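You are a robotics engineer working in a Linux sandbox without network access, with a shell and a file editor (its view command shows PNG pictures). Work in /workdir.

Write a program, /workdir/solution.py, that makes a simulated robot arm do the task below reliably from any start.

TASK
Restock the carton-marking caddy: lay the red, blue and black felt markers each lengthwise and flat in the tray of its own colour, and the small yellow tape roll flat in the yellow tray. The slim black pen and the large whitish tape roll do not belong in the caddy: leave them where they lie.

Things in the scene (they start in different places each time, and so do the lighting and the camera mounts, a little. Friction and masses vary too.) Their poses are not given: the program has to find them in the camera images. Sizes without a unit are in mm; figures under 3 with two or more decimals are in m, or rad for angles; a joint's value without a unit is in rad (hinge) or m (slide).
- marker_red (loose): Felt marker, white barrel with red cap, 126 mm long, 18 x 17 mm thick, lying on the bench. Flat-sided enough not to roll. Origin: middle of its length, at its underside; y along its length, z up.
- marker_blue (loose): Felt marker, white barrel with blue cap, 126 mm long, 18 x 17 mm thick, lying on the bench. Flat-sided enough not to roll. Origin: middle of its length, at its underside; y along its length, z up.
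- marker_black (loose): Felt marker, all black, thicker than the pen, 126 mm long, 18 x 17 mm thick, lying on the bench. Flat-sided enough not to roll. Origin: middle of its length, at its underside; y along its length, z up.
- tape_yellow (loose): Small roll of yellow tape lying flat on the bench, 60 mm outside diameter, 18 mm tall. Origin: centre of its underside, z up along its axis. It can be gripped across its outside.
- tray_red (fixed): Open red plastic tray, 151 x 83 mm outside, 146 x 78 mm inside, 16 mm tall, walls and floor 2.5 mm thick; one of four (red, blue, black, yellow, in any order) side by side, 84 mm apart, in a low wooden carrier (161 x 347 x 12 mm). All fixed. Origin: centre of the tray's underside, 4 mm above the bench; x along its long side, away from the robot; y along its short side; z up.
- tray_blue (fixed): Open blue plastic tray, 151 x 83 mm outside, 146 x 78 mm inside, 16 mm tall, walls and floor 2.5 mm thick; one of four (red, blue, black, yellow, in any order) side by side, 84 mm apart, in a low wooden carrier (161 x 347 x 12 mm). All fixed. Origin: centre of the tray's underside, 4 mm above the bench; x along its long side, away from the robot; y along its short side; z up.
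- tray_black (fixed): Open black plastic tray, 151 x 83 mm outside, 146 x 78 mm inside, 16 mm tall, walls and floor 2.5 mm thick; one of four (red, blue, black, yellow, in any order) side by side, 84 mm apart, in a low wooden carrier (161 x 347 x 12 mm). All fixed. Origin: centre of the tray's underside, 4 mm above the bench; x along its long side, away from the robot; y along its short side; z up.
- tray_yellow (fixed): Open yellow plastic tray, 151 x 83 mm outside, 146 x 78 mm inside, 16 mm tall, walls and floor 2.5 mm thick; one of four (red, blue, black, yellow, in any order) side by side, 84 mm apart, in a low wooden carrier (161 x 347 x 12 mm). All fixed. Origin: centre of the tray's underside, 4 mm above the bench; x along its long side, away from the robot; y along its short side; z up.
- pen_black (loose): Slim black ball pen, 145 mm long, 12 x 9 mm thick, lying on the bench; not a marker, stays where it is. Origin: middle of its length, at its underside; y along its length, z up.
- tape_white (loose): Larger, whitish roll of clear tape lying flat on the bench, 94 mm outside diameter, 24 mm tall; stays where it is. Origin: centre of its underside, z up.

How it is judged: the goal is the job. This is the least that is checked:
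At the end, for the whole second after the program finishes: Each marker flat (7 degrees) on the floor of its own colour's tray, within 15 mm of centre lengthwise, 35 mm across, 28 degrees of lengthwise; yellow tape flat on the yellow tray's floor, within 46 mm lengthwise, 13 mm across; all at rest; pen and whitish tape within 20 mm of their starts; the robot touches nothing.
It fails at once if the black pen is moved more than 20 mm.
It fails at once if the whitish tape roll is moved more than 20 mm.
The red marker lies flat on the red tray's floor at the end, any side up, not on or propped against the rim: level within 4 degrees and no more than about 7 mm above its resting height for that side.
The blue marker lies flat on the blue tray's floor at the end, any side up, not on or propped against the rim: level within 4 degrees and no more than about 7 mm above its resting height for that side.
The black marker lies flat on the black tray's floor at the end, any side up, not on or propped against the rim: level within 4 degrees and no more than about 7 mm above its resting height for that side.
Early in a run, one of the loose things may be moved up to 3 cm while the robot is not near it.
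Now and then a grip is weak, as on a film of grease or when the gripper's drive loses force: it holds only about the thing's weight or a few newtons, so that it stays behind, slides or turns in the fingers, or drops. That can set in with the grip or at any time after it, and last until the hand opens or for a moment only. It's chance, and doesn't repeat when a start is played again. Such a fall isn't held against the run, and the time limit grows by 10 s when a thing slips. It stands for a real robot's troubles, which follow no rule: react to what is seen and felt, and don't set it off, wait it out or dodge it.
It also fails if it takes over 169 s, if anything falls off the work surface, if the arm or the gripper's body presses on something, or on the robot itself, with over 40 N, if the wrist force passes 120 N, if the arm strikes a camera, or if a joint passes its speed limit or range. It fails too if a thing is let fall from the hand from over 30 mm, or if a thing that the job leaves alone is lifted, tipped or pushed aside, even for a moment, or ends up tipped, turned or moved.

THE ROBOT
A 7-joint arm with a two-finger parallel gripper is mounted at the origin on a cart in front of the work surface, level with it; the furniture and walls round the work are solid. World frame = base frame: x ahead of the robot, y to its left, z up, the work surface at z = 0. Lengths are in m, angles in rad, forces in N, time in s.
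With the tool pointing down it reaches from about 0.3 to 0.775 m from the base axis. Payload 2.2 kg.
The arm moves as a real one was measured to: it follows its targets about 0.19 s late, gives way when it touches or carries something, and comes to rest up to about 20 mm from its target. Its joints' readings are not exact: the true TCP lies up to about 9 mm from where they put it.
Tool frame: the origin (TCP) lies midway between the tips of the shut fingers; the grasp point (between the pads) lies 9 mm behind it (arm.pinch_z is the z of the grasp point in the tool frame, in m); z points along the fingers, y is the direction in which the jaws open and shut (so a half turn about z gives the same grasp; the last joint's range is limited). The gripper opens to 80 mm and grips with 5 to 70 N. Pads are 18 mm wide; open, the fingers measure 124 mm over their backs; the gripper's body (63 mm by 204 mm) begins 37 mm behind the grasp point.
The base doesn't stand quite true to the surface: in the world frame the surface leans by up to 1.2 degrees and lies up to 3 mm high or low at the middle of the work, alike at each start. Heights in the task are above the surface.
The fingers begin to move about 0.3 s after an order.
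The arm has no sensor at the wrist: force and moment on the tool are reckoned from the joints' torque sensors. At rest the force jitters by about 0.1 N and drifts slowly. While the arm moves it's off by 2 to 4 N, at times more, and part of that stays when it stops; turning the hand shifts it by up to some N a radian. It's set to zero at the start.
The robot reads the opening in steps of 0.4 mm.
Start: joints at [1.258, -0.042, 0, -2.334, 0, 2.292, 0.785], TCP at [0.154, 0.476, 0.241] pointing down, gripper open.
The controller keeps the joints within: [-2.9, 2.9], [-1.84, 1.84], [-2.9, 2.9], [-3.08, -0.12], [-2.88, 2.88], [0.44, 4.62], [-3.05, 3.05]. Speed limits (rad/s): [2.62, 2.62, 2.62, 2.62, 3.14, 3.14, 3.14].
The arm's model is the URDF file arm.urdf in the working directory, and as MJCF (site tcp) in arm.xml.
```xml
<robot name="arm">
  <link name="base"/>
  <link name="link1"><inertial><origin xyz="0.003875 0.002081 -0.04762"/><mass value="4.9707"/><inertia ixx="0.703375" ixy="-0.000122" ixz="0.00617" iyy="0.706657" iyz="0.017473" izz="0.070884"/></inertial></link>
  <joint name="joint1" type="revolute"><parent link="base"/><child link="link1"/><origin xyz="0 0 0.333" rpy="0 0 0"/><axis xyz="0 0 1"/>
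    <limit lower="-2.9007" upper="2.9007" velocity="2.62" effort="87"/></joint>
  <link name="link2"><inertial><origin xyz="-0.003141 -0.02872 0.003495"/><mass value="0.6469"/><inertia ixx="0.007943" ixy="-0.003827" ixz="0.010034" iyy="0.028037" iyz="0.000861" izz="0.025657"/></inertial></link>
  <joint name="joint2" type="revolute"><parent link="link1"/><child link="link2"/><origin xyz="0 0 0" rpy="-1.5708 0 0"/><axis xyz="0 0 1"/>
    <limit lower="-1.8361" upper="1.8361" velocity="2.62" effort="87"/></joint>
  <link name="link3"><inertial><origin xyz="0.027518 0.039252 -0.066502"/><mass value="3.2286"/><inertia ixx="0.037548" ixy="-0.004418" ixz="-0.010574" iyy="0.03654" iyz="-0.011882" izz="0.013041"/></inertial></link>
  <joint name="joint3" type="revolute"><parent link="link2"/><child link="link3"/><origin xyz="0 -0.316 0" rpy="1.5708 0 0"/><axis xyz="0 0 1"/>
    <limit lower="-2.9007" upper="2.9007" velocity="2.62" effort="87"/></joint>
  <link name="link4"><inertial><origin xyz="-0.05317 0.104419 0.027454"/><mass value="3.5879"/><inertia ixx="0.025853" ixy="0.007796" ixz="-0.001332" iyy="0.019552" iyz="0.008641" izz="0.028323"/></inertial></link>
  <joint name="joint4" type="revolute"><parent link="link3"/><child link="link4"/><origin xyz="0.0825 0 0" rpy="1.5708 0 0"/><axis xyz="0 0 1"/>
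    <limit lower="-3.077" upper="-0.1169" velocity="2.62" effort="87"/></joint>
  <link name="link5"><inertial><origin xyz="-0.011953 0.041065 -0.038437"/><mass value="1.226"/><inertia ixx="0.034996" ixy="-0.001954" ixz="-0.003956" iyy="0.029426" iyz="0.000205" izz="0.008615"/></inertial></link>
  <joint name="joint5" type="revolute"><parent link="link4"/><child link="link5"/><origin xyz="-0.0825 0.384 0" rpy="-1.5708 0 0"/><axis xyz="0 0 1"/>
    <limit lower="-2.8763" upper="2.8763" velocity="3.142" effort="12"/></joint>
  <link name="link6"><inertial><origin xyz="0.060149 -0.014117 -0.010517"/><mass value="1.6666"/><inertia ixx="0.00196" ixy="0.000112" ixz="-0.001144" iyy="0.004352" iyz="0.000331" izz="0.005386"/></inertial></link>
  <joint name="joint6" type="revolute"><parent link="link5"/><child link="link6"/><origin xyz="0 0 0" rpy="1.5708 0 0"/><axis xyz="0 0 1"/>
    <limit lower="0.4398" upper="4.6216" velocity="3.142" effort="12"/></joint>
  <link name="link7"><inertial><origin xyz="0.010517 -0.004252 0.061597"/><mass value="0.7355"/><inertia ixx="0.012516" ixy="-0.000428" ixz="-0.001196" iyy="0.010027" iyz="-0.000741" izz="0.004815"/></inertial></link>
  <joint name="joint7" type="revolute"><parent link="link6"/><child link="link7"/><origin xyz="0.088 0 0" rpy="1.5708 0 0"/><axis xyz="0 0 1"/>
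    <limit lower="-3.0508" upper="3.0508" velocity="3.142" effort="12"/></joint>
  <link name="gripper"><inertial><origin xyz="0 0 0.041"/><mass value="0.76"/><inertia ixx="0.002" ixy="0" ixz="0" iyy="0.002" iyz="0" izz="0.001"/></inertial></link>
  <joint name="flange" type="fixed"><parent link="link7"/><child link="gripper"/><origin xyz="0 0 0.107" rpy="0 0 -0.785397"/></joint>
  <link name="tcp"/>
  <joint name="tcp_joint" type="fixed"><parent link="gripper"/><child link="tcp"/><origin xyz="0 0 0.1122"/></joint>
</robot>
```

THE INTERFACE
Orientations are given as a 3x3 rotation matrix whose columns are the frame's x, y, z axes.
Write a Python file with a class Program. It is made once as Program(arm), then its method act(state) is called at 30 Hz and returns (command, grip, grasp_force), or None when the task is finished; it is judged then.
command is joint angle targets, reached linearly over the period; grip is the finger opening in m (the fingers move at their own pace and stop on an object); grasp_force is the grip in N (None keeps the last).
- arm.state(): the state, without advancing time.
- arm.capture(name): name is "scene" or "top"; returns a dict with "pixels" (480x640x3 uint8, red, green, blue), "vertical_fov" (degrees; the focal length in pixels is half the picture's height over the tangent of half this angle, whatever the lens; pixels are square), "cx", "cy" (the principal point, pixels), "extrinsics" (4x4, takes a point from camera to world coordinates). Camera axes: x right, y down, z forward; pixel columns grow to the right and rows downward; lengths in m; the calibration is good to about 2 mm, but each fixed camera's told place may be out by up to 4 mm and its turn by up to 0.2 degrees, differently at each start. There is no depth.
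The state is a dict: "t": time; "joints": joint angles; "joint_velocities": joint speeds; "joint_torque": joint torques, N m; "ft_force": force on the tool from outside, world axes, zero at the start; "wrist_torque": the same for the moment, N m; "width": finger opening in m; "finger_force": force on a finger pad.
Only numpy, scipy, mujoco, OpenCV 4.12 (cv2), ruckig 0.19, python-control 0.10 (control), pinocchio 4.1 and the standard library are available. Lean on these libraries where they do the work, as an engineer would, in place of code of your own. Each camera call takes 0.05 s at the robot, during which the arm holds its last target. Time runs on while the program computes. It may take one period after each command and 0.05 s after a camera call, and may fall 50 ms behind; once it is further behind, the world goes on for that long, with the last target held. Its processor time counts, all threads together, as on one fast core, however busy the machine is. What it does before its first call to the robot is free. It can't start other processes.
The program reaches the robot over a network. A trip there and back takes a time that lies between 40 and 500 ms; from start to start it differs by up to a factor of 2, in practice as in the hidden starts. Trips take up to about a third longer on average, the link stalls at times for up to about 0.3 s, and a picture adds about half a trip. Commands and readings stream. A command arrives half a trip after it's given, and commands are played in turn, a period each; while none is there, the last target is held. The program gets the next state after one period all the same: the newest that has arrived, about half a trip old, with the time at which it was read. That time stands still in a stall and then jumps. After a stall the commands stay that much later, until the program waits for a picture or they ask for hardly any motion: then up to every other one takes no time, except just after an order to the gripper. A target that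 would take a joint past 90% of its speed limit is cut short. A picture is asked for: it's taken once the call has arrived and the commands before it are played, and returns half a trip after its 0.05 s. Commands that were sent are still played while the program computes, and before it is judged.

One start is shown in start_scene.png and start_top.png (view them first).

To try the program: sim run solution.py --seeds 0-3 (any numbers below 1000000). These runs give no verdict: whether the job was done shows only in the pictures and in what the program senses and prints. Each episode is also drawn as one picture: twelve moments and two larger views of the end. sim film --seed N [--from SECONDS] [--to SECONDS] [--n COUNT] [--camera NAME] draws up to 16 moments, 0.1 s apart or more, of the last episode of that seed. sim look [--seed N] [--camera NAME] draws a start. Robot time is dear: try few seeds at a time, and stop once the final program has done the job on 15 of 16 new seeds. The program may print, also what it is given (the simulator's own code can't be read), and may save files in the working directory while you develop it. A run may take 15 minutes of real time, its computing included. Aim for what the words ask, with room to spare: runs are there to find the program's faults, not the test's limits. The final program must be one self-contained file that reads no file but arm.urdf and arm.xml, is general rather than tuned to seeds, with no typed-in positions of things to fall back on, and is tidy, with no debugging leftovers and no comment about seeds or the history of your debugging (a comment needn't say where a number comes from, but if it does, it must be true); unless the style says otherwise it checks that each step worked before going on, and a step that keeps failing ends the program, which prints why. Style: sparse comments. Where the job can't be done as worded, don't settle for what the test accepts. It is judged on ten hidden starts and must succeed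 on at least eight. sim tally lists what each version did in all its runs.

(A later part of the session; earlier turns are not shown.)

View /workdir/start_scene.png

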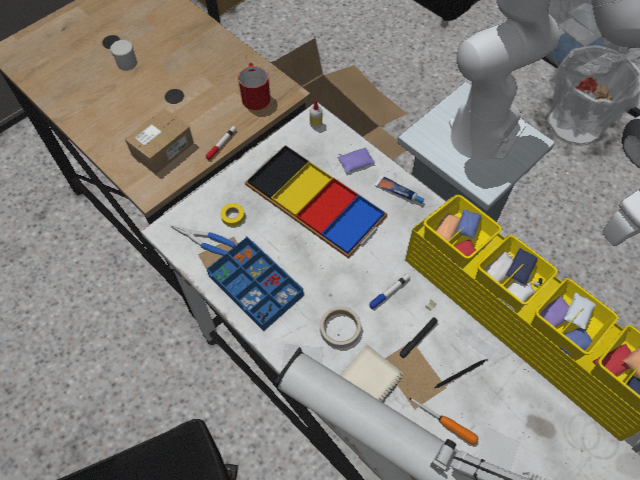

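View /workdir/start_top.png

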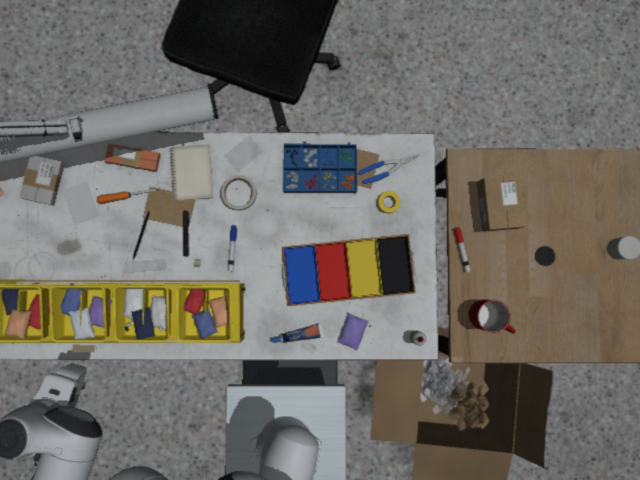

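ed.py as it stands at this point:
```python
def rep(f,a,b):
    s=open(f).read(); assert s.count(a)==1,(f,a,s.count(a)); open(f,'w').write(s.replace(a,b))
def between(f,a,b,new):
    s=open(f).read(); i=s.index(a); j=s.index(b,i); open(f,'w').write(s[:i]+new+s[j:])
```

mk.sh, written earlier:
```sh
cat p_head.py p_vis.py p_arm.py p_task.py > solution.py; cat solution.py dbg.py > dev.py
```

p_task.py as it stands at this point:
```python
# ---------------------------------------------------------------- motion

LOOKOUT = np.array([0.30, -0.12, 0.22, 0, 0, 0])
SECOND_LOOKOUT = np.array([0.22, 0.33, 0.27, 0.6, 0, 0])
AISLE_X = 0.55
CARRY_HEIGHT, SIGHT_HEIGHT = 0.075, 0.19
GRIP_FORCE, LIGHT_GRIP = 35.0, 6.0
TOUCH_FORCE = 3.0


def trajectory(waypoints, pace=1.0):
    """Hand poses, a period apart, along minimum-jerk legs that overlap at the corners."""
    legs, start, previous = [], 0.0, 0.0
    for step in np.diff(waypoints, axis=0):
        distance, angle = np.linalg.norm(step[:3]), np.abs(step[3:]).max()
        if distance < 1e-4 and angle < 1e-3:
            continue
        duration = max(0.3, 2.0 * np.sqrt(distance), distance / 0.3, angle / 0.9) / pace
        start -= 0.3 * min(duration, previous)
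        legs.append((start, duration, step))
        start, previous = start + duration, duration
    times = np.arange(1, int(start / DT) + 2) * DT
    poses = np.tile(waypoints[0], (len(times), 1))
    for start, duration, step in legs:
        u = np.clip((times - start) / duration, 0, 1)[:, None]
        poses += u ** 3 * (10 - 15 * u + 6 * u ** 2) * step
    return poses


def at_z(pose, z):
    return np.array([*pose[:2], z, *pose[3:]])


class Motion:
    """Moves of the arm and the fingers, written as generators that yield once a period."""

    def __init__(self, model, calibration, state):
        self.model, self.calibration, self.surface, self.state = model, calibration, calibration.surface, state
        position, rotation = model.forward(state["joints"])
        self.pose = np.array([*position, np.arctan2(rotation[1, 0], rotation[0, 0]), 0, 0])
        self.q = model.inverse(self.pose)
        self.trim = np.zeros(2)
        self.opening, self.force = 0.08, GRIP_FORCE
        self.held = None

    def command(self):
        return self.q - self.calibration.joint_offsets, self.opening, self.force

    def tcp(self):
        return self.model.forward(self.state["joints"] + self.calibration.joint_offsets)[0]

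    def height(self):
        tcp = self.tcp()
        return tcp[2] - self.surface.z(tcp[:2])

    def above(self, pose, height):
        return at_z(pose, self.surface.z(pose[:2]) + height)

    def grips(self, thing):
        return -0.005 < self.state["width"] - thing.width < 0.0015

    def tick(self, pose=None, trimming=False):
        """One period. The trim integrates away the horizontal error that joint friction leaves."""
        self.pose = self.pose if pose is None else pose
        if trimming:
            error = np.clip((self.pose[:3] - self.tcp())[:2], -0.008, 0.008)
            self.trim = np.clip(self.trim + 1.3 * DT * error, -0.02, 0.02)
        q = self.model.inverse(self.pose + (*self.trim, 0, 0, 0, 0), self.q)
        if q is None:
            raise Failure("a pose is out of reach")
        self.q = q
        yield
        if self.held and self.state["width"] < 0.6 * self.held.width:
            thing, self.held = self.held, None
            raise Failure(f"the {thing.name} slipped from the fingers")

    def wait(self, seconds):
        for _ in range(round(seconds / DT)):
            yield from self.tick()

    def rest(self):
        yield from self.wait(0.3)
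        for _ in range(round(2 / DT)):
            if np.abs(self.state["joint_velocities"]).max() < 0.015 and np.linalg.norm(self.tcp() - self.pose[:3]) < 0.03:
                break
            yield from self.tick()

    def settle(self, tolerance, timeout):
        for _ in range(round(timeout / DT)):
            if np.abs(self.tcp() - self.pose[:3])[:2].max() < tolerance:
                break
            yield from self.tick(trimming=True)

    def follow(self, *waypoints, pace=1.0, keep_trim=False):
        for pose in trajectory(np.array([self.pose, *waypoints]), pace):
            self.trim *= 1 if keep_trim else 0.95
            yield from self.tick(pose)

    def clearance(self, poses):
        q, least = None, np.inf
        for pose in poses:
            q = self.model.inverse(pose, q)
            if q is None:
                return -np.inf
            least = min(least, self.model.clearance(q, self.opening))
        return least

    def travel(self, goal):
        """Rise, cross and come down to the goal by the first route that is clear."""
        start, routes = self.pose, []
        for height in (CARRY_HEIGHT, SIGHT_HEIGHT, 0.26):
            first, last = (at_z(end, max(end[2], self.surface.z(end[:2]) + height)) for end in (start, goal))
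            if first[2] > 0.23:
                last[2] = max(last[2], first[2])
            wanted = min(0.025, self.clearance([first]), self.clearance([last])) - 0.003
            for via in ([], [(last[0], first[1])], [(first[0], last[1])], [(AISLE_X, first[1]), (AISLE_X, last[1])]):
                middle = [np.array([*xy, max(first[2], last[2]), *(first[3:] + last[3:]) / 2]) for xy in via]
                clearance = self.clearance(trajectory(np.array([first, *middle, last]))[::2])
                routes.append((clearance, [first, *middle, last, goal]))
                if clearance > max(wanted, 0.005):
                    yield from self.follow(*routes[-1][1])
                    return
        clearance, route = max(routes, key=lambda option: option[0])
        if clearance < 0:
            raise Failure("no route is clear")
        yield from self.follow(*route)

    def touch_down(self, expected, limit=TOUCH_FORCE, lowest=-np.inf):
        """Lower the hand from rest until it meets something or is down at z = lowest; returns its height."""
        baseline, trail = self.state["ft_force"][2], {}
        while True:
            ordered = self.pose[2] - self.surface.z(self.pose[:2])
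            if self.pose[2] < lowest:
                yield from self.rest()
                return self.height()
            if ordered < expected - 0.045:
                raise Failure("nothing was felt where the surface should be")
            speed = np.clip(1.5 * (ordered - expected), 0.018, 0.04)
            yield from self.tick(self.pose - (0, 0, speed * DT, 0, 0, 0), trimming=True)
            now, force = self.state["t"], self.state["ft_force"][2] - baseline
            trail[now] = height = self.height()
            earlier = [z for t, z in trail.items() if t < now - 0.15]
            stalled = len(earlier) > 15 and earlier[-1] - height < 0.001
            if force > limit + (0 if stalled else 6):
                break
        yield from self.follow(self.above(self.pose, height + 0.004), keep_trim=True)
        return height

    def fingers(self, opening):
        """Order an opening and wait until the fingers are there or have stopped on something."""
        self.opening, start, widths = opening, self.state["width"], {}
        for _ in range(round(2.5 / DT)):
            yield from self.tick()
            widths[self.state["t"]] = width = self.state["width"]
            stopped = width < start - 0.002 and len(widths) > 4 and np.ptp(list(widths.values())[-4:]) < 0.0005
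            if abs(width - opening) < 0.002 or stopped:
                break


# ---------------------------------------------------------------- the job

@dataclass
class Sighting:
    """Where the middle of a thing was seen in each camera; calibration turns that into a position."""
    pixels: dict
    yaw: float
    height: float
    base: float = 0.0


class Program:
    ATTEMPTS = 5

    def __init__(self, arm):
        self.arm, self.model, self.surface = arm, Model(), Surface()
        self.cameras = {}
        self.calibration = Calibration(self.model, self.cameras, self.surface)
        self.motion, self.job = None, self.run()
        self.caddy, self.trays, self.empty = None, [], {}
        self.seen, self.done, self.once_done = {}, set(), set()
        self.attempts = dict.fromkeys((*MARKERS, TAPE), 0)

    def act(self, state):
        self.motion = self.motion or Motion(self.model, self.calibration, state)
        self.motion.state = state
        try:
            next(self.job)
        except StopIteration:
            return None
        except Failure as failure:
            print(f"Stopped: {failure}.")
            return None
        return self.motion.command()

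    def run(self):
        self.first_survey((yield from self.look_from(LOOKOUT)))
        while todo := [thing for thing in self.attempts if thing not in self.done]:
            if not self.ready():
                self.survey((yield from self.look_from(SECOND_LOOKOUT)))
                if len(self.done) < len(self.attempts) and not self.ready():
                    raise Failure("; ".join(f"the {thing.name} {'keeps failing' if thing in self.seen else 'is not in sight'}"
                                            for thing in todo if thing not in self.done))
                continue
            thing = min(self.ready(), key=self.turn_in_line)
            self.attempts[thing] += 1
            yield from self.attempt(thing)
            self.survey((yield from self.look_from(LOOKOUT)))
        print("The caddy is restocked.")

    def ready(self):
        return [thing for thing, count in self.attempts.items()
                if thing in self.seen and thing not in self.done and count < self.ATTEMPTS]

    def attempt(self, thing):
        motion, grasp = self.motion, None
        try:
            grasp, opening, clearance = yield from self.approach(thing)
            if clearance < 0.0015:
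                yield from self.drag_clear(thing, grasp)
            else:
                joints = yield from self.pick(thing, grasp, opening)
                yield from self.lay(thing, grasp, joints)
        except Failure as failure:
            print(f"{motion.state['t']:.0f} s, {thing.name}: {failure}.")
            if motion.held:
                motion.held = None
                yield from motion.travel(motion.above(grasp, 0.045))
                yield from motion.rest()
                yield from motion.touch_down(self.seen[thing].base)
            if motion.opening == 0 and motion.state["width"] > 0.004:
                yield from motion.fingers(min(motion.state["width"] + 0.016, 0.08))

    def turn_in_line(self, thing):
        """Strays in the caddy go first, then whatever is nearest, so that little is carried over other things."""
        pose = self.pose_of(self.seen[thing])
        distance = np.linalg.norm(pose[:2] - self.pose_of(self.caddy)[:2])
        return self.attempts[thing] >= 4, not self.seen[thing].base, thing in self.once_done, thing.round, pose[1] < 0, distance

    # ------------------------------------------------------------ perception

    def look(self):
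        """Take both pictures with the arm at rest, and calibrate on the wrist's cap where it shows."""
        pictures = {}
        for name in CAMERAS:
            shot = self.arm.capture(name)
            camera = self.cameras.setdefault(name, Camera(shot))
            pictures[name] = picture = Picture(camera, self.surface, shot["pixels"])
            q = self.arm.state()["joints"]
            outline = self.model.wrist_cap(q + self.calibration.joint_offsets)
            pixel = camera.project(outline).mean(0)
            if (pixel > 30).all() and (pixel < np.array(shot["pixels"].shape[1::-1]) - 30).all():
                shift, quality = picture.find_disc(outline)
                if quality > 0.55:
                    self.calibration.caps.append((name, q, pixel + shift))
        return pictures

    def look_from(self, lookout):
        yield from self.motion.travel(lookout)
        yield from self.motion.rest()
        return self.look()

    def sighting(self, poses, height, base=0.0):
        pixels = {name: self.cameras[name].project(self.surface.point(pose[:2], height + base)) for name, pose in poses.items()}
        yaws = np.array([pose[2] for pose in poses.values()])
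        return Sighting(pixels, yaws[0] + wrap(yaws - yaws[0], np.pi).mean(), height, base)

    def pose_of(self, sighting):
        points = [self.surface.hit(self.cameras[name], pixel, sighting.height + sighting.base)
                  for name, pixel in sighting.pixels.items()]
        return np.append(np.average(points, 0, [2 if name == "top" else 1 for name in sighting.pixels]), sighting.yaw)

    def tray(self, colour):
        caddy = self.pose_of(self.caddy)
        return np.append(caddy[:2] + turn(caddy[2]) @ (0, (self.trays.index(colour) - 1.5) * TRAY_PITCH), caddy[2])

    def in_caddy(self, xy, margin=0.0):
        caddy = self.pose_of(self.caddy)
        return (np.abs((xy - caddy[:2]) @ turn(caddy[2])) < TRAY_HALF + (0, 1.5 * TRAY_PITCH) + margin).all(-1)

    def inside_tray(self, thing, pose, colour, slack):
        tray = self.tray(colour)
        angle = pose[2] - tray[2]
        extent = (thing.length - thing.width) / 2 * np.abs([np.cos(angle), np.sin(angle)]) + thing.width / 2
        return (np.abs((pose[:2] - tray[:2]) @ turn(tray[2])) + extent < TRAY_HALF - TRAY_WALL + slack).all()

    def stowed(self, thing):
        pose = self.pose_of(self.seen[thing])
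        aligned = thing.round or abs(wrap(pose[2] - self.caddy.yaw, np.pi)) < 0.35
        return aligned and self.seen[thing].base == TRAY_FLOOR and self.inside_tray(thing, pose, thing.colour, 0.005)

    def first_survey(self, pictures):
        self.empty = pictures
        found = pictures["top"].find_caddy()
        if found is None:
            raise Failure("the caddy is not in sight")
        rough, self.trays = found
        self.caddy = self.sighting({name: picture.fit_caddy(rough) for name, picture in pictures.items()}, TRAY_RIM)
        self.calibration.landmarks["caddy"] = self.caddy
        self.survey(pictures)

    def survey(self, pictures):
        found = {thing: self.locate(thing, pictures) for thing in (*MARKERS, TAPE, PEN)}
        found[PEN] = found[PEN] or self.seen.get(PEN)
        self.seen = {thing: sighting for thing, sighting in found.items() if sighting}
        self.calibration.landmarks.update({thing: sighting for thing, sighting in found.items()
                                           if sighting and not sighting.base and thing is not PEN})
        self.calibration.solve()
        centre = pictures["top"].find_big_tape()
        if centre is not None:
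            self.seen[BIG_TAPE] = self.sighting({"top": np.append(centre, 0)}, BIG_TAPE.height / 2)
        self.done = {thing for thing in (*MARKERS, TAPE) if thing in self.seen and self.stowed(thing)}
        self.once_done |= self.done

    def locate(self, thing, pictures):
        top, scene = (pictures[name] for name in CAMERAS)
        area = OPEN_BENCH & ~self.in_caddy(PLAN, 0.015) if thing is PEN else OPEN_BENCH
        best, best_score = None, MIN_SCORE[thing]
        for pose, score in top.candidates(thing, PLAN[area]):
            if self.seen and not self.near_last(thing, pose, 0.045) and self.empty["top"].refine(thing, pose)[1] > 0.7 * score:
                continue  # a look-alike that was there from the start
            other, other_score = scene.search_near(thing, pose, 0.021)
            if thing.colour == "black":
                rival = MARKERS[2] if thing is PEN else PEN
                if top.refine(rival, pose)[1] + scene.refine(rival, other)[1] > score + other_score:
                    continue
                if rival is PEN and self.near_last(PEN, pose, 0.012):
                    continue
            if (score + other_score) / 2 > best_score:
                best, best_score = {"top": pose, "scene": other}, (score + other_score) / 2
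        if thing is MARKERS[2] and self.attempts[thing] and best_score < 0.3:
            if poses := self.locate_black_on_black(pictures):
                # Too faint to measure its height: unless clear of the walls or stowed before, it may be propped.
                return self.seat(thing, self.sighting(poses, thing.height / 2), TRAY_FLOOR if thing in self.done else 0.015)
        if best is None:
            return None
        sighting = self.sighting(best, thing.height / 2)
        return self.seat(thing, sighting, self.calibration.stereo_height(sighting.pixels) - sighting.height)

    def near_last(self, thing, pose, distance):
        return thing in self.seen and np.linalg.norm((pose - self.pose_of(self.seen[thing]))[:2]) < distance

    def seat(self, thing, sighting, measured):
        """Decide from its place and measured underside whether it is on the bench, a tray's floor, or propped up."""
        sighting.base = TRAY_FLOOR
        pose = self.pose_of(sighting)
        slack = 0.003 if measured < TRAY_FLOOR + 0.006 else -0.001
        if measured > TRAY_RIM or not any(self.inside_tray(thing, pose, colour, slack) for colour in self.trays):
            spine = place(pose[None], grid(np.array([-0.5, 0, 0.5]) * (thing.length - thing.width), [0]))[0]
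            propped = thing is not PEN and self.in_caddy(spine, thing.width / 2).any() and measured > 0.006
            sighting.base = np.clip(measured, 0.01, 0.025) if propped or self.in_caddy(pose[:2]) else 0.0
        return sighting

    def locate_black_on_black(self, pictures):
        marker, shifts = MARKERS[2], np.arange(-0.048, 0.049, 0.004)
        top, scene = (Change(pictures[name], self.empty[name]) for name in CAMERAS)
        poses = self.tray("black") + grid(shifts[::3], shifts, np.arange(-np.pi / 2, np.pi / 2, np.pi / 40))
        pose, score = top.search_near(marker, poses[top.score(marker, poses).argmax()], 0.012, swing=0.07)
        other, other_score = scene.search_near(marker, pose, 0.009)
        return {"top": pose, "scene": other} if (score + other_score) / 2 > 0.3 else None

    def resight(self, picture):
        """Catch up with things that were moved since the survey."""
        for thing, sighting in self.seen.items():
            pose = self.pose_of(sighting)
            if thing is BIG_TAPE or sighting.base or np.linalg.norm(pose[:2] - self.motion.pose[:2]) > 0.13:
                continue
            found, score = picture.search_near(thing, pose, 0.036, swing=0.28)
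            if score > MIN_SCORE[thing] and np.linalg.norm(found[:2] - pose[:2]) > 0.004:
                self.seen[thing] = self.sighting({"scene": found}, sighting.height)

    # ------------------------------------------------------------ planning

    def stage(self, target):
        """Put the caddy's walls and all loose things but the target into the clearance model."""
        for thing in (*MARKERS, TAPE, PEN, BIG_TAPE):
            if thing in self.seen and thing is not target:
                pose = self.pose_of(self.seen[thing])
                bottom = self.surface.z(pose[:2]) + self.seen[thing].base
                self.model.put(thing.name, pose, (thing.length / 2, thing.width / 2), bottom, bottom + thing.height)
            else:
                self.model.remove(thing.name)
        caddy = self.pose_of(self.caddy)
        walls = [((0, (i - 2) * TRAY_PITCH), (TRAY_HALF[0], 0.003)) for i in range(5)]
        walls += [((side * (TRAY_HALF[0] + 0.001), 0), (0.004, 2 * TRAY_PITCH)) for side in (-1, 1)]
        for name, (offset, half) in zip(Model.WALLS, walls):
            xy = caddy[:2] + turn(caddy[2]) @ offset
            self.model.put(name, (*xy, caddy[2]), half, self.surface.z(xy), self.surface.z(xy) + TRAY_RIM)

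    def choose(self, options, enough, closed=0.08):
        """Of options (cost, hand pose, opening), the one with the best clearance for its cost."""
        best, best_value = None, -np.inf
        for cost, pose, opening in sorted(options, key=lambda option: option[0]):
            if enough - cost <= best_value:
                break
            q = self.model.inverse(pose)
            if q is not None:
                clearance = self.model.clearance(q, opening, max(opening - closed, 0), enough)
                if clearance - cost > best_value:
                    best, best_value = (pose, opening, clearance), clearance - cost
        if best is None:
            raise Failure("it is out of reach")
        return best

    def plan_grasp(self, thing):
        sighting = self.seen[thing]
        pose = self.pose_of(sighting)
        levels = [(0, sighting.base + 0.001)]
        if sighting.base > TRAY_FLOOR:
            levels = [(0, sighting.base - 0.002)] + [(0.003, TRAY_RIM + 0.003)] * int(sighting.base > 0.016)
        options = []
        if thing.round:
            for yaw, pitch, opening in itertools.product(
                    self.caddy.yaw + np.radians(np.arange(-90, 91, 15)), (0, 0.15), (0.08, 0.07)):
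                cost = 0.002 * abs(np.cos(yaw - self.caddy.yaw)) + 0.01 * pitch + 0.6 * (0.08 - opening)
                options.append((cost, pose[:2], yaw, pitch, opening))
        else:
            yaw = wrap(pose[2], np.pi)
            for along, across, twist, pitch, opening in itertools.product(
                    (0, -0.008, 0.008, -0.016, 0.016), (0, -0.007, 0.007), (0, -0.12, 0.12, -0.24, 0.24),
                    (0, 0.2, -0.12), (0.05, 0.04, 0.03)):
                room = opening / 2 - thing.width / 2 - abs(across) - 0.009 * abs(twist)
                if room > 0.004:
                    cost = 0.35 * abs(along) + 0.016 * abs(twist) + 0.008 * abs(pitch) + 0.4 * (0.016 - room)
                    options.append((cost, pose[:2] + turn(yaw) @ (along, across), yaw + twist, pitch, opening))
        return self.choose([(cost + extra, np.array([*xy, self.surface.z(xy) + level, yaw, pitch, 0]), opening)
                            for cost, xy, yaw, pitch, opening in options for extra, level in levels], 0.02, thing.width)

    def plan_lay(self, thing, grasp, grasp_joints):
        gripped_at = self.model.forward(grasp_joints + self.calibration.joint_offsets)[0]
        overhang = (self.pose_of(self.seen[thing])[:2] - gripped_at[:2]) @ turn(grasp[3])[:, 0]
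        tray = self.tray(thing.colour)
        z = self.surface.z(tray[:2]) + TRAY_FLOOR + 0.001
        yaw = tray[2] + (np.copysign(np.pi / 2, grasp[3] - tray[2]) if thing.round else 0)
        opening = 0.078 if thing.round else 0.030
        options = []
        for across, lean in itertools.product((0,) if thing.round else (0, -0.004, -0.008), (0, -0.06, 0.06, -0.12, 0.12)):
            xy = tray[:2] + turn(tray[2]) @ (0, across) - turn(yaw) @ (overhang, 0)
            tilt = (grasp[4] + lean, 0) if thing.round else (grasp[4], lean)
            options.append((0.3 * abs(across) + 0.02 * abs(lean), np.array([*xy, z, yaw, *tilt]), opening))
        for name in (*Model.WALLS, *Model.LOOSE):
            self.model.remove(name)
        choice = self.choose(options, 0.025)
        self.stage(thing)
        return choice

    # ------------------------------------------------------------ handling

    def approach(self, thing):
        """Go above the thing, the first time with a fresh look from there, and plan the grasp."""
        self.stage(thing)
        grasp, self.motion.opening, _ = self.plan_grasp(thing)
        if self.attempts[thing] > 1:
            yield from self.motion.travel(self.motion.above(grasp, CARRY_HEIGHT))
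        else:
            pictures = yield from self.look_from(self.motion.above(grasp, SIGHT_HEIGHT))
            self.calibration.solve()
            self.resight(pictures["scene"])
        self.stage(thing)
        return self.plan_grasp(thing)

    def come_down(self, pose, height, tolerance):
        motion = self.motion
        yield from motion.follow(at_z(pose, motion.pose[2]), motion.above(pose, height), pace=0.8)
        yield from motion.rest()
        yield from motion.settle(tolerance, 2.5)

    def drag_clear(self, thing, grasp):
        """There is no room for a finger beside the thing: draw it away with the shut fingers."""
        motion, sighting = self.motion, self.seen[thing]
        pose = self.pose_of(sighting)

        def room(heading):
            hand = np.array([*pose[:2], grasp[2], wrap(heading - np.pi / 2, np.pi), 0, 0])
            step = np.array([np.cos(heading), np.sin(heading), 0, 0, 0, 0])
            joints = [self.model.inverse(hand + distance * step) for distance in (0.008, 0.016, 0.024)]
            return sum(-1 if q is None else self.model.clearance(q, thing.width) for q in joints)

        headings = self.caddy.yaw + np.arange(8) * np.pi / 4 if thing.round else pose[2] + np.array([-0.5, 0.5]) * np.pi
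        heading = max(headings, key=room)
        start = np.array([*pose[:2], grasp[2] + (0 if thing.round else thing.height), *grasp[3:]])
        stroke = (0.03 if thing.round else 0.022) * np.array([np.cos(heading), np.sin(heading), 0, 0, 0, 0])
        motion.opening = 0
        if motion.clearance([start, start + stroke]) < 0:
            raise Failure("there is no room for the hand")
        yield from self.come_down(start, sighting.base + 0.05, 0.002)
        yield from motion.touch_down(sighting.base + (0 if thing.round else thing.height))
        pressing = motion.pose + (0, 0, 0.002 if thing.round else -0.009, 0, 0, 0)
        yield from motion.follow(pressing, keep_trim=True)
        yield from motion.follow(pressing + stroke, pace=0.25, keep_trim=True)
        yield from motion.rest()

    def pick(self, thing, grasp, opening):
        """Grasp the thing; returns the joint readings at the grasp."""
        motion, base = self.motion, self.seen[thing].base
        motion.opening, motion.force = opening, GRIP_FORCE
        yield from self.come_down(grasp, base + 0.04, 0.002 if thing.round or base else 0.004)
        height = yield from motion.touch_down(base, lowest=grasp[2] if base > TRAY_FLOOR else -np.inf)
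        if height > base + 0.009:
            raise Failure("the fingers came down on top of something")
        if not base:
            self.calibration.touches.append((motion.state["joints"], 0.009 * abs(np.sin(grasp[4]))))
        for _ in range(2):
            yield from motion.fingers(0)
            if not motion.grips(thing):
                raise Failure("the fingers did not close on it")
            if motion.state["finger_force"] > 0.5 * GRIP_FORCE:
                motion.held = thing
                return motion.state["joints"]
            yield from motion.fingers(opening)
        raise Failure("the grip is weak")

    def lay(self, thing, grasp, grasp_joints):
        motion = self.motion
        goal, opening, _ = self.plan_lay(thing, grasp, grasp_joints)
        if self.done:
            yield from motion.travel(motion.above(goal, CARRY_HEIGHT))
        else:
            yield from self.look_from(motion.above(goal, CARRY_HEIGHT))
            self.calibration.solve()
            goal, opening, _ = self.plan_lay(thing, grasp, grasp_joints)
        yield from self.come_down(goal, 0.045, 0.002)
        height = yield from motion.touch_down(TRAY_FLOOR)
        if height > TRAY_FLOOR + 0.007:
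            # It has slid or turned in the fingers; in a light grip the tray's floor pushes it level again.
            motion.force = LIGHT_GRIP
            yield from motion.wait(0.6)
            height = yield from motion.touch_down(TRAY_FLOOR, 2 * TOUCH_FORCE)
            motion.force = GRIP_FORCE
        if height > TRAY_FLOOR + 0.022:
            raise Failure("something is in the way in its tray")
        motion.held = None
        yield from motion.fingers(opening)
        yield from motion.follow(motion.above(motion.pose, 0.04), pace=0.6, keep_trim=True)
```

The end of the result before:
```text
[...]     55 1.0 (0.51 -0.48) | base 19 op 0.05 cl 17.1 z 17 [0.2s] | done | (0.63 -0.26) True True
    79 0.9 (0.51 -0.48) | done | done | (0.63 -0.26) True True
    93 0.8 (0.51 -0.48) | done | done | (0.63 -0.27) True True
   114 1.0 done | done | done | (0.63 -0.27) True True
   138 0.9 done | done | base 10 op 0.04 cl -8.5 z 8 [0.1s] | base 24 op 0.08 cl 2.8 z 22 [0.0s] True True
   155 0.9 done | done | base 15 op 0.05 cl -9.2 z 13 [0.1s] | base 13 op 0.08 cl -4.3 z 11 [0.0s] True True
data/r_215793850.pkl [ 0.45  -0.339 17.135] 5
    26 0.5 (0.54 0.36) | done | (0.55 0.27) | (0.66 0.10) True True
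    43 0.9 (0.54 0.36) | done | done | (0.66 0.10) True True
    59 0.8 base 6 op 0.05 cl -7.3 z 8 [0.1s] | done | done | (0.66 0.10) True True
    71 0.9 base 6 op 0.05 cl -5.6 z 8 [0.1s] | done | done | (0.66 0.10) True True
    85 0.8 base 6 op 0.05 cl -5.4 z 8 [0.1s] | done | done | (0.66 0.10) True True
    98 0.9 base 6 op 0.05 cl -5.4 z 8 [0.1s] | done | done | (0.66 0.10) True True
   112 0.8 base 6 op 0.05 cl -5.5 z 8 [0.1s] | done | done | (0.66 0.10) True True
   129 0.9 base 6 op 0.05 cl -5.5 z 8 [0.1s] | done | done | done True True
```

```bash
cd /workdir; python3 - <<'E'
from ed import *
T='p_task.py'
rep(T,'def choose(self, options, enough, closed=0.08):','def choose(self, options, enough):')
rep(T,'(cost, hand pose, opening), the one','(cost, hand pose, opening, closing stroke), the one')
rep(T,'for cost, pose, opening in sorted','for cost, pose, opening, stroke in sorted')
rep(T,'max(opening - closed, 0), enough)','stroke, enough)')
rep(T,'options.append((cost, pose[:2], yaw, pitch, opening))','options.append((cost, pose[:2], yaw, pitch, opening, opening - thing.width))')
rep(T,'''                    options.append((cost, pose[:2] + turn(yaw) @ (along, across), yaw + twist, pitch, opening))
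''','''                    stroke = opening - thing.width + 2 * abs(across)
                    options.append((cost, pose[:2] + turn(yaw) @ (along, across), yaw + twist, pitch, opening, stroke))
''')
rep(T,'''pitch, 0]), opening)
                            for cost, xy, yaw, pitch, opening in options for extra, level in levels], 0.02, thing.width)''','''pitch, 0]), *jaws)
                            for cost, xy, yaw, pitch, *jaws in options for extra, level in levels], 0.02)''')
rep(T,'np.array([*xy, z, yaw, *tilt]), opening))','np.array([*xy, z, yaw, *tilt]), opening, 0))')
rep(T,'''            if self.seen and not self.near_last(thing, pose, 0.045) and self.empty["top"].refine(thing, pose)[1] > 0.7 * score:
''','''            elsewhere = thing in self.last and not self.near_last(thing, pose, 0.045)
            if elsewhere and self.attempts.get(thing) and self.empty["top"].refine(thing, pose)[1] > 0.7 * score:
''')
rep(T,'return thing in self.seen and np.linalg.norm((pose - self.pose_of(self.seen[thing]))[:2]) < distance','return thing in self.last and np.linalg.norm((pose - self.pose_of(self.last[thing]))[:2]) < distance')
rep(T,'''if sighting}
''','''if sighting}
        self.last.update(self.seen)
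''')
rep(T,'self.seen, self.done, self.once_done = {}, set(), set()','self.seen, self.last, self.done, self.once_done = {}, {}, set(), set()')
E
sed -i '/^mkinj inj/d' mk.sh; cat >> mk.sh <<'E'
mkinj injA.py "{'red':(1,0,-0.026,0)}"
mkinj injB.py "{'yellow':(0,0,0.025,0),'blue':(0,0.03,0,3.0-3.14)}"
mkinj injC.py "{'red':('drop',0.9),'blue':('drop',1.0),'yellow':('drop',0.9)}"
E
sh mk.sh; (sim run injA.py --seeds 9 > oA.txt & sim run injB.py --seeds 12 > oB.txt & sim run injC.py --seeds 13 > oC.txt; wait); cat oA.txt oB.txt oC.txt | sed -E 's/; (pen|whiti) \[[^]]*\]//g'
```

```text
seed 9: ran (102.27 s, 5.79 s of it while the program computed)
  peaks (forces smoothed over 0.04 s; joint_speed as a share of its limit): {'wrist_N': 11.56, 'joint_speed': 0.61}
  printed:
    id 216258805
       3.2 red m [0.559 0.404 0.125]; blue  [ 0.496 -0.498  6.118]; black [0.541 0.277 2.95 ]; yello [ 0.644 -0.279  0.   ]
      12.2   touch h=3.5 exp 0.0 xyerr [ 0.2  0.5 -4.1]
      13.3 picked black marker [ 0.54   0.277  0.006 -0.192  0.2    0.   ] 0.05 w 14.6 f 34.8
      21.6   touch h=9.6 exp 6.5 xyerr [ 0.6 -1.4 -4.4]
      25.0 red m [0.559 0.403 0.125]; blue  [ 0.493 -0.466  6.188]; black IN(6) [0.4 2.8] 1deg; yello [ 0.645 -0.28   0.   ]
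      34.3   touch h=2.3 exp 0.0 xyerr [-0.1  0.3 -4.2]
      35.3 picked red marker [0.559 0.403 0.009 0.125 0.2   0.   ] 0.05 w 14.6 f 34.5
      35.4    held: w 14.6 f 8.3
    36 s, red marker: the red marker slipped from the fingers.
      39.4 red m [0.559 0.405 0.154]; blue  [ 0.493 -0.466  6.188]; black IN(6) [0.8 3.5] 1deg; yello [ 0.644 -0.28   0.   ]
      47.6   touch h=1.9 exp 0.0 xyerr [ 0.6 -0.4 -4.2]
      48.7 picked red marker [0.559 0.405 0.009 0.154 0.2   0.   ] 0.05 w 14.6 f 34.7
      55.9   touch h=8.7 exp 6.5 xyerr [ 0.8 -0.9 -4. ]
      59.3 red m IN(6) [2.2 0.2] -1deg; blue  [ 0.493 -0.466  6.191]; black IN(6) [0.1 2.8] 1deg; yello [ 0.644 -0.28   0.   ]
      68.6   touch h=-0.6 exp 0.0 xyerr [ 0.6 -0.6 -4.2]
      69.7 picked blue marker [ 0.493 -0.466 -0.009 -0.092  0.     0.   ] 0.05 w 15.0 f 35.0
      75.9   touch h=7.1 exp 6.5 xyerr [ 0.6 -0.3 -3.9]
      79.1 red m IN(6) [2.3 0.2] -1deg; blue  IN(6) [-0.8 -0.5] 1deg; black IN(6) [0.1 3.4] 2deg; yello [ 0.644 -0.28   0.   ]
      88.5   touch h=2.3 exp 0.0 xyerr [ 0.1 -0.1 -4. ]
      89.4 picked yellow tape [ 0.644 -0.28  -0.005  0.842  0.     0.   ] 0.08 w 58.1 f 35.0
      95.2   touch h=9.5 exp 6.5 xyerr [ 2.2 -0.7 -4.3]
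      99.2 red m IN(6) [2.2 0.2] -1deg; blue  IN(6) [-0.7 -0.8] 0deg; black IN(6) [0.2 3.4] 2deg; yello IN(6) [-2.   2.9] -3deg
    The caddy is restocked.
    cal [ 0.2  0.9  0.8 -0.6 -0.3 -0.1  0.  -1.4 -0.5  0.4 -0.1  1.   0.9  0.2 -0.6  0.4 -1.3  0.2 -0.1 -0.1  0.7  1.4]
seed 9 drawn, picture: /workdir/pics/film_33_9.png
1 run
seed 12: ran (128.97 s, 5.83 s of it while the program computed)
  peaks (forces smoothed over 0.04 s; joint_speed as a share of its limit): {'wrist_N': 12.06, 'joint_speed': 0.61}
  printed:
    id 216259075
       3.2 red m [0.556 0.363 0.085]; blue  [0.556 0.256 0.159]; black [ 0.519 -0.485  2.917]; yello [ 0.645 -0.272  0.   ]
       6.8 MOVED blue marker [0.02  0.009 0.01 ]
      12.4   touch h=0.0 exp 0.0 xyerr [ 0.6  0.5 -4.2]
      13.4 picked blue marker [0.575 0.264 0.008 0.169 0.2   0.   ] 0.05 w 14.6 f 34.9
      20.7   touch h=20.0 exp 6.5 xyerr [ 1.7 -1.  -4.8]
      20.9    held: w 15.0 f 6.0
      22.8   touch h=14.9 exp 6.5 xyerr [ 1.3 -1.  -4.1]
      25.9 red m [0.556 0.362 0.09 ]; blue  IN(13) [32.   0.1] -10deg; black [ 0.519 -0.486  2.922]; yello [ 0.645 -0.272  0.   ]
      25.9   tight grasp (array([ 0.511, -0.146,  0.009, -0.217,  0.   ,  0.   ]), 0.03, 0.008798428328997543)
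      28.4   tight grasp (array([ 0.511, -0.146,  0.009, -0.217,  0.   ,  0.   ]), 0.03, 0.008798428328997543)
      32.7   touch h=10.2 exp 13.3 xyerr [ 0.5  0.3 -1.1]
      33.6 picked blue marker [ 0.511 -0.146  0.009 -0.217  0.     0.   ] 0.03 w 15.0 f 35.0
      40.8   touch h=8.1 exp 6.5 xyerr [ 1.  -0.7 -4.9]
      44.1 red m [0.556 0.362 0.087]; blue  IN(6) [ 3.6 -1.7] 1deg; black [ 0.519 -0.486  2.92 ]; yello [ 0.645 -0.272  0.   ]
      53.4   touch h=2.2 exp 0.0 xyerr [-0.   0.4 -4.2]
      54.4 picked red marker [0.556 0.362 0.007 0.087 0.2   0.   ] 0.05 w 14.6 f 34.8
      61.6   touch h=7.6 exp 6.5 xyerr [ 0.7 -1.3 -4.2]
      65.0 red m IN(6) [2.5 0.6] -1deg; blue  IN(6) [ 3.6 -2. ] 1deg; black [ 0.519 -0.486  2.922]; yello [ 0.645 -0.273  0.   ]
      74.1   touch h=-1.9 exp 0.0 xyerr [ 0.8 -0.7 -4.1]
      75.1 picked black marker [ 0.519 -0.486 -0.007 -0.219  0.     0.   ] 0.05 w 15.0 f 35.0
      81.6   touch h=5.7 exp 6.5 xyerr [ 1.7 -0.3 -4. ]
      84.8 red m IN(6) [2.4 0.4] -1deg; blue  IN(6) [ 3.5 -1.9] 1deg; black IN(6) [2.5 1.9] 1deg; yello [ 0.645 -0.273  0.   ]
      93.9   touch h=0.9 exp 0.0 xyerr [ 0.4 -0.3 -4. ]
      94.8 picked yellow tape [ 0.645 -0.273 -0.004  0.748  0.     0.   ] 0.08 w 58.5 f 35.0
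     100.2   touch h=20.9 exp 6.5 xyerr [ 3.  -1.3 -4.3]
     100.6    held: w 58.9 f 6.0
     102.5   touch h=15.6 exp 6.5 xyerr [ 3.2 -2.6 -4.6]
     106.4 red m IN(6) [2.6 0.4] -1deg; blue  IN(6) [ 3.5 -1.8] 1deg; black IN(6) [2.7 1.9] 1deg; yello IN(19) [ 0.5 21.5] 2deg
     106.4   tight grasp (array([ 0.477, -0.208,  0.013,  1.533,  0.   ,  0.   ]), 0.08, 0.008492623453072695)
     109.8   tight grasp (array([ 0.477, -0.208,  0.013,  1.533,  0.   ,  0.   ]), 0.08, 0.008492623453072695)
     114.1   touch h=15.6 exp 19.0 xyerr [ 0.4 -0.7 -1.3]
     115.0 picked yellow tape [ 0.477 -0.208  0.013  1.533  0.     0.   ] 0.08 w 58.5 f 35.0
     119.5   touch h=15.4 exp 6.5 xyerr [ 1.8 -1.1 -4.5]
     119.8    held: w 58.9 f 6.0
     121.9   touch h=7.0 exp 6.5 xyerr [ 0.5 -0.5 -4.1]
     125.8 red m IN(6) [2.5 0.2] -2deg; blue  IN(6) [ 3.4 -1.9] 2deg; black IN(6) [2.6 1.9] 1deg; yello IN(6) [-2.  -0.3] 2deg
    The caddy is restocked.
    cal [-0.   0.8  0.5 -0.8 -0.2 -0.4  0.  -0.1 -0.3  0.3 -1.   0.2  0.8 -0.3 -0.6  0.6  0.2  0.4 -0.2 -0.   0.4  1.3]
seed 12 drawn, picture: /workdir/pics/film_35_12.png
1 run
seed 13: ran (157.34 s, 7.64 s of it while the program computed)
  peaks (forces smoothed over 0.04 s; joint_speed as a share of its limit): {'wrist_N': 11.82, 'joint_speed': 0.64}
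  printed:
    id 216259181
       3.3 red m [0.542 0.396 6.004]; blue  [0.544 0.278 6.106]; black [ 0.505 -0.479  0.003]; yello [0.668 0.118 0.   ]
      13.3   touch h=0.9 exp 0.0 xyerr [ 0.4  0.8 -4.2]
      14.4 picked blue marker [ 0.545  0.277  0.009 -0.177  0.2    0.   ] 0.05 w 14.6 f 34.8
    INJECTED DROP
      16.1    held: w 15.0 f 16.1
    17 s, blue marker: the blue marker slipped from the fingers.
      18.6 red m [0.542 0.395 6.002]; blue  IN(14) [17.6 59.7] -6deg; black [ 0.506 -0.479  0.01 ]; yello [0.683 0.098 0.   ]
      18.6   tight grasp (array([ 0.502, -0.045,  0.012, -0.214,  0.   ,  0.   ]), 0.05, -0.007723633588612227)
      21.2   tight grasp (array([ 0.502, -0.045,  0.012, -0.214,  0.   ,  0.   ]), 0.05, -0.007723633588612227)
      26.1   touch h=28.5 exp 30.7 xyerr [ 1.1  0.7 -4.3]
      28.1 dragged blue marker
      30.1 red m [0.542 0.395 6.004]; blue  IN(13) [23.8 78.3] -8deg; black [ 0.505 -0.479  0.007]; yello [0.683 0.098 0.   ]
      30.1   tight grasp (array([ 0.51 , -0.027,  0.012, -0.237,  0.   ,  0.   ]), 0.03, 0.005293850431222537)
      32.8   tight grasp (array([ 0.51 , -0.027,  0.012, -0.237,  0.   ,  0.   ]), 0.03, 0.005293850431222537)
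      37.3   touch h=10.1 exp 13.0 xyerr [ 0.4  0.3 -0.8]
      38.2 picked blue marker [ 0.51  -0.027  0.012 -0.237  0.     0.   ] 0.03 w 14.6 f 34.9
      45.9   touch h=9.0 exp 6.5 xyerr [ 0.9 -0.4 -4.7]
      49.3 red m [0.542 0.395 6.009]; blue  IN(6) [ 3.8 -0. ] 1deg; black [ 0.506 -0.48   0.01 ]; yello [0.683 0.098 0.   ]
      58.9   touch h=2.2 exp 0.0 xyerr [-0.1  0.7 -4.2]
      60.0 picked red marker [ 0.542  0.395  0.009 -0.274  0.2    0.   ] 0.05 w 14.6 f 34.8
    INJECTED DROP
      61.6    held: w 14.6 f 16.6
    62 s, red marker: the red marker slipped from the fingers.
      64.6 red m [0.524 0.13  6.089]; blue  IN(6) [ 3.7 -0.1] -0deg; black [ 0.506 -0.48   0.003]; yello [0.683 0.098 0.   ]
      64.6   tight grasp (array([ 0.524,  0.13 ,  0.004, -0.194,  0.   ,  0.   ]), 0.05, -0.0074769661412964076)
      68.0   tight grasp (array([ 0.524,  0.13 ,  0.004, -0.194,  0.   ,  0.   ]), 0.05, -0.0074769661412964076)
      72.7   touch h=15.5 exp 17.0 xyerr [ 1.3  0.1 -4.2]
      74.5 dragged red marker
      77.3 red m [0.533 0.147 6.064]; blue  IN(6) [ 3.9 -0.2] 0deg; black [ 0.506 -0.48   0.01 ]; yello [0.683 0.098 0.   ]
      77.3   tight grasp (array([ 0.535,  0.154,  0.004, -0.219,  0.2  ,  0.   ]), 0.04, 0.006375589070457168)
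      80.7   tight grasp (array([ 0.535,  0.154,  0.004, -0.219,  0.2  ,  0.   ]), 0.04, 0.006375589070457168)
      85.4   touch h=1.0 exp 0.0 xyerr [ 0.9 -1.  -4.2]
      86.4 picked red marker [ 0.535  0.154  0.004 -0.219  0.2    0.   ] 0.04 w 14.6 f 34.9
      92.8   touch h=8.1 exp 6.5 xyerr [ 1.4 -0.3 -4.3]
      96.3 red m IN(6) [ 2.6 -0.2] -1deg; blue  IN(6) [ 3.8 -0. ] 1deg; black [ 0.505 -0.481  0.013]; yello [0.683 0.097 0.   ]
     106.2   touch h=0.8 exp 0.0 xyerr [ 0.5 -0.4 -4.1]
     107.3 picked black marker [ 0.505 -0.48  -0.01   0.012  0.     0.   ] 0.05 w 15.0 f 34.9
     113.6   touch h=7.8 exp 6.5 xyerr [ 1.2 -1.3 -4. ]
     117.2 red m IN(6) [ 2.4 -0.6] -2deg; blue  IN(6) [ 3.9 -0.3] 0deg; black IN(6) [2.8 3.1] 2deg; yello [0.683 0.098 0.   ]
     127.8   touch h=2.4 exp 0.0 xyerr [-0.7  0.3 -4. ]
     128.9 picked yellow tape [ 0.683  0.098  0.003 -1.672  0.     0.   ] 0.08 w 58.5 f 34.9
    INJECTED DROP
     130.4    held: w 59.7 f 0.0
    131 s, yellow tape: the yellow tape slipped from the fingers.
     134.5 red m IN(6) [ 2.4 -0.2] -1deg; blue  IN(6) [ 3.6 -0.8] 0deg; black IN(6) [2.9 3. ] 2deg; yello IN(20) [56.6 31.8] 6deg
     134.5   tight grasp (array([ 0.529, -0.16 ,  0.015, -1.41 ,  0.15 ,  0.   ]), 0.08, 0.0028085889010452847)
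     138.0   tight grasp (array([ 0.529, -0.16 ,  0.015, -1.41 ,  0.15 ,  0.   ]), 0.08, 0.0028085889010452847)
     142.6   touch h=16.5 exp 20.0 xyerr [ 0.2  0.1 -1.4]
     143.6 picked yellow tape [ 0.529 -0.16   0.015 -1.41   0.15   0.   ] 0.08 w 58.5 f 34.9
     149.6   touch h=8.1 exp 6.5 xyerr [ 0.9  0.5 -4.2]
     153.8 red m IN(6) [ 2.5 -0.1] -1deg; blue  IN(6) [ 3.7 -0.7] 0deg; black IN(6) [2.8 2.9] 2deg; yello IN(6) [-1.8 -0. ] 6deg
    The caddy is restocked.
    cal [ 0.2  0.9  0.5 -0.6 -0.2 -0.2  0.  -0.4 -0.2 -0.1 -0.1  0.4  0.5 -0.  -0.9  0.2 -0.3 -0.2  0.3 -0.1  0.8  1.3]
seed 13 drawn, picture: /workdir/pics/film_34_13.png
1 run
```

```bash
cd /workdir; for f in oA oB oC; do grep -oE 'pen \[.*' $f.txt; echo; done
```

View /workdir/pics/film_34_13.png

```text
pen [0.523 0.143 2.93 ]; whiti [0.67  0.121 0.   ]
pen [0.523 0.142 2.93 ]; whiti [0.67  0.121 0.   ]
pen [0.524 0.142 2.932]; whiti [0.67  0.121 0.   ]
pen [0.523 0.142 2.93 ]; whiti [0.67  0.121 0.   ]
pen [0.523 0.142 2.927]; whiti [0.67  0.121 0.   ]
pen [0.523 0.142 2.927]; whiti [0.67  0.121 0.   ]

pen [0.524 0.151 2.93 ]; whiti [0.667 0.097 0.   ]
pen [0.525 0.15  2.925]; whiti [0.667 0.097 0.   ]
pen [0.525 0.15  2.927]; whiti [0.667 0.097 0.   ]
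pen [0.524 0.151 2.925]; whiti [0.667 0.097 0.   ]
pen [0.525 0.15  2.93 ]; whiti [0.667 0.097 0.   ]
pen [0.525 0.15  2.93 ]; whiti [0.667 0.097 0.   ]
pen [0.524 0.15  2.927]; whiti [0.667 0.097 0.   ]

pen [0.523 0.149 2.892]; whiti [ 0.643 -0.269  0.   ]
pen [0.517 0.15  2.895]; whiti [ 0.643 -0.269  0.   ]
pen [0.522 0.149 2.895]; whiti [ 0.643 -0.269  0.   ]
pen [0.517 0.15  2.895]; whiti [ 0.643 -0.269  0.   ]
pen [0.511 0.115 2.907]; whiti [ 0.643 -0.269  0.   ]
pen [0.511 0.115 2.91 ]; whiti [ 0.643 -0.269  0.   ]
pen [0.511 0.115 2.91 ]; whiti [ 0.643 -0.269  0.   ]
pen [0.511 0.116 2.91 ]; whiti [ 0.643 -0.269  0.   ]
pen [0.511 0.115 2.91 ]; whiti [ 0.643 -0.269  0.   ]
pen [0.511 0.115 2.912]; whiti [ 0.643 -0.269  0.   ]
```

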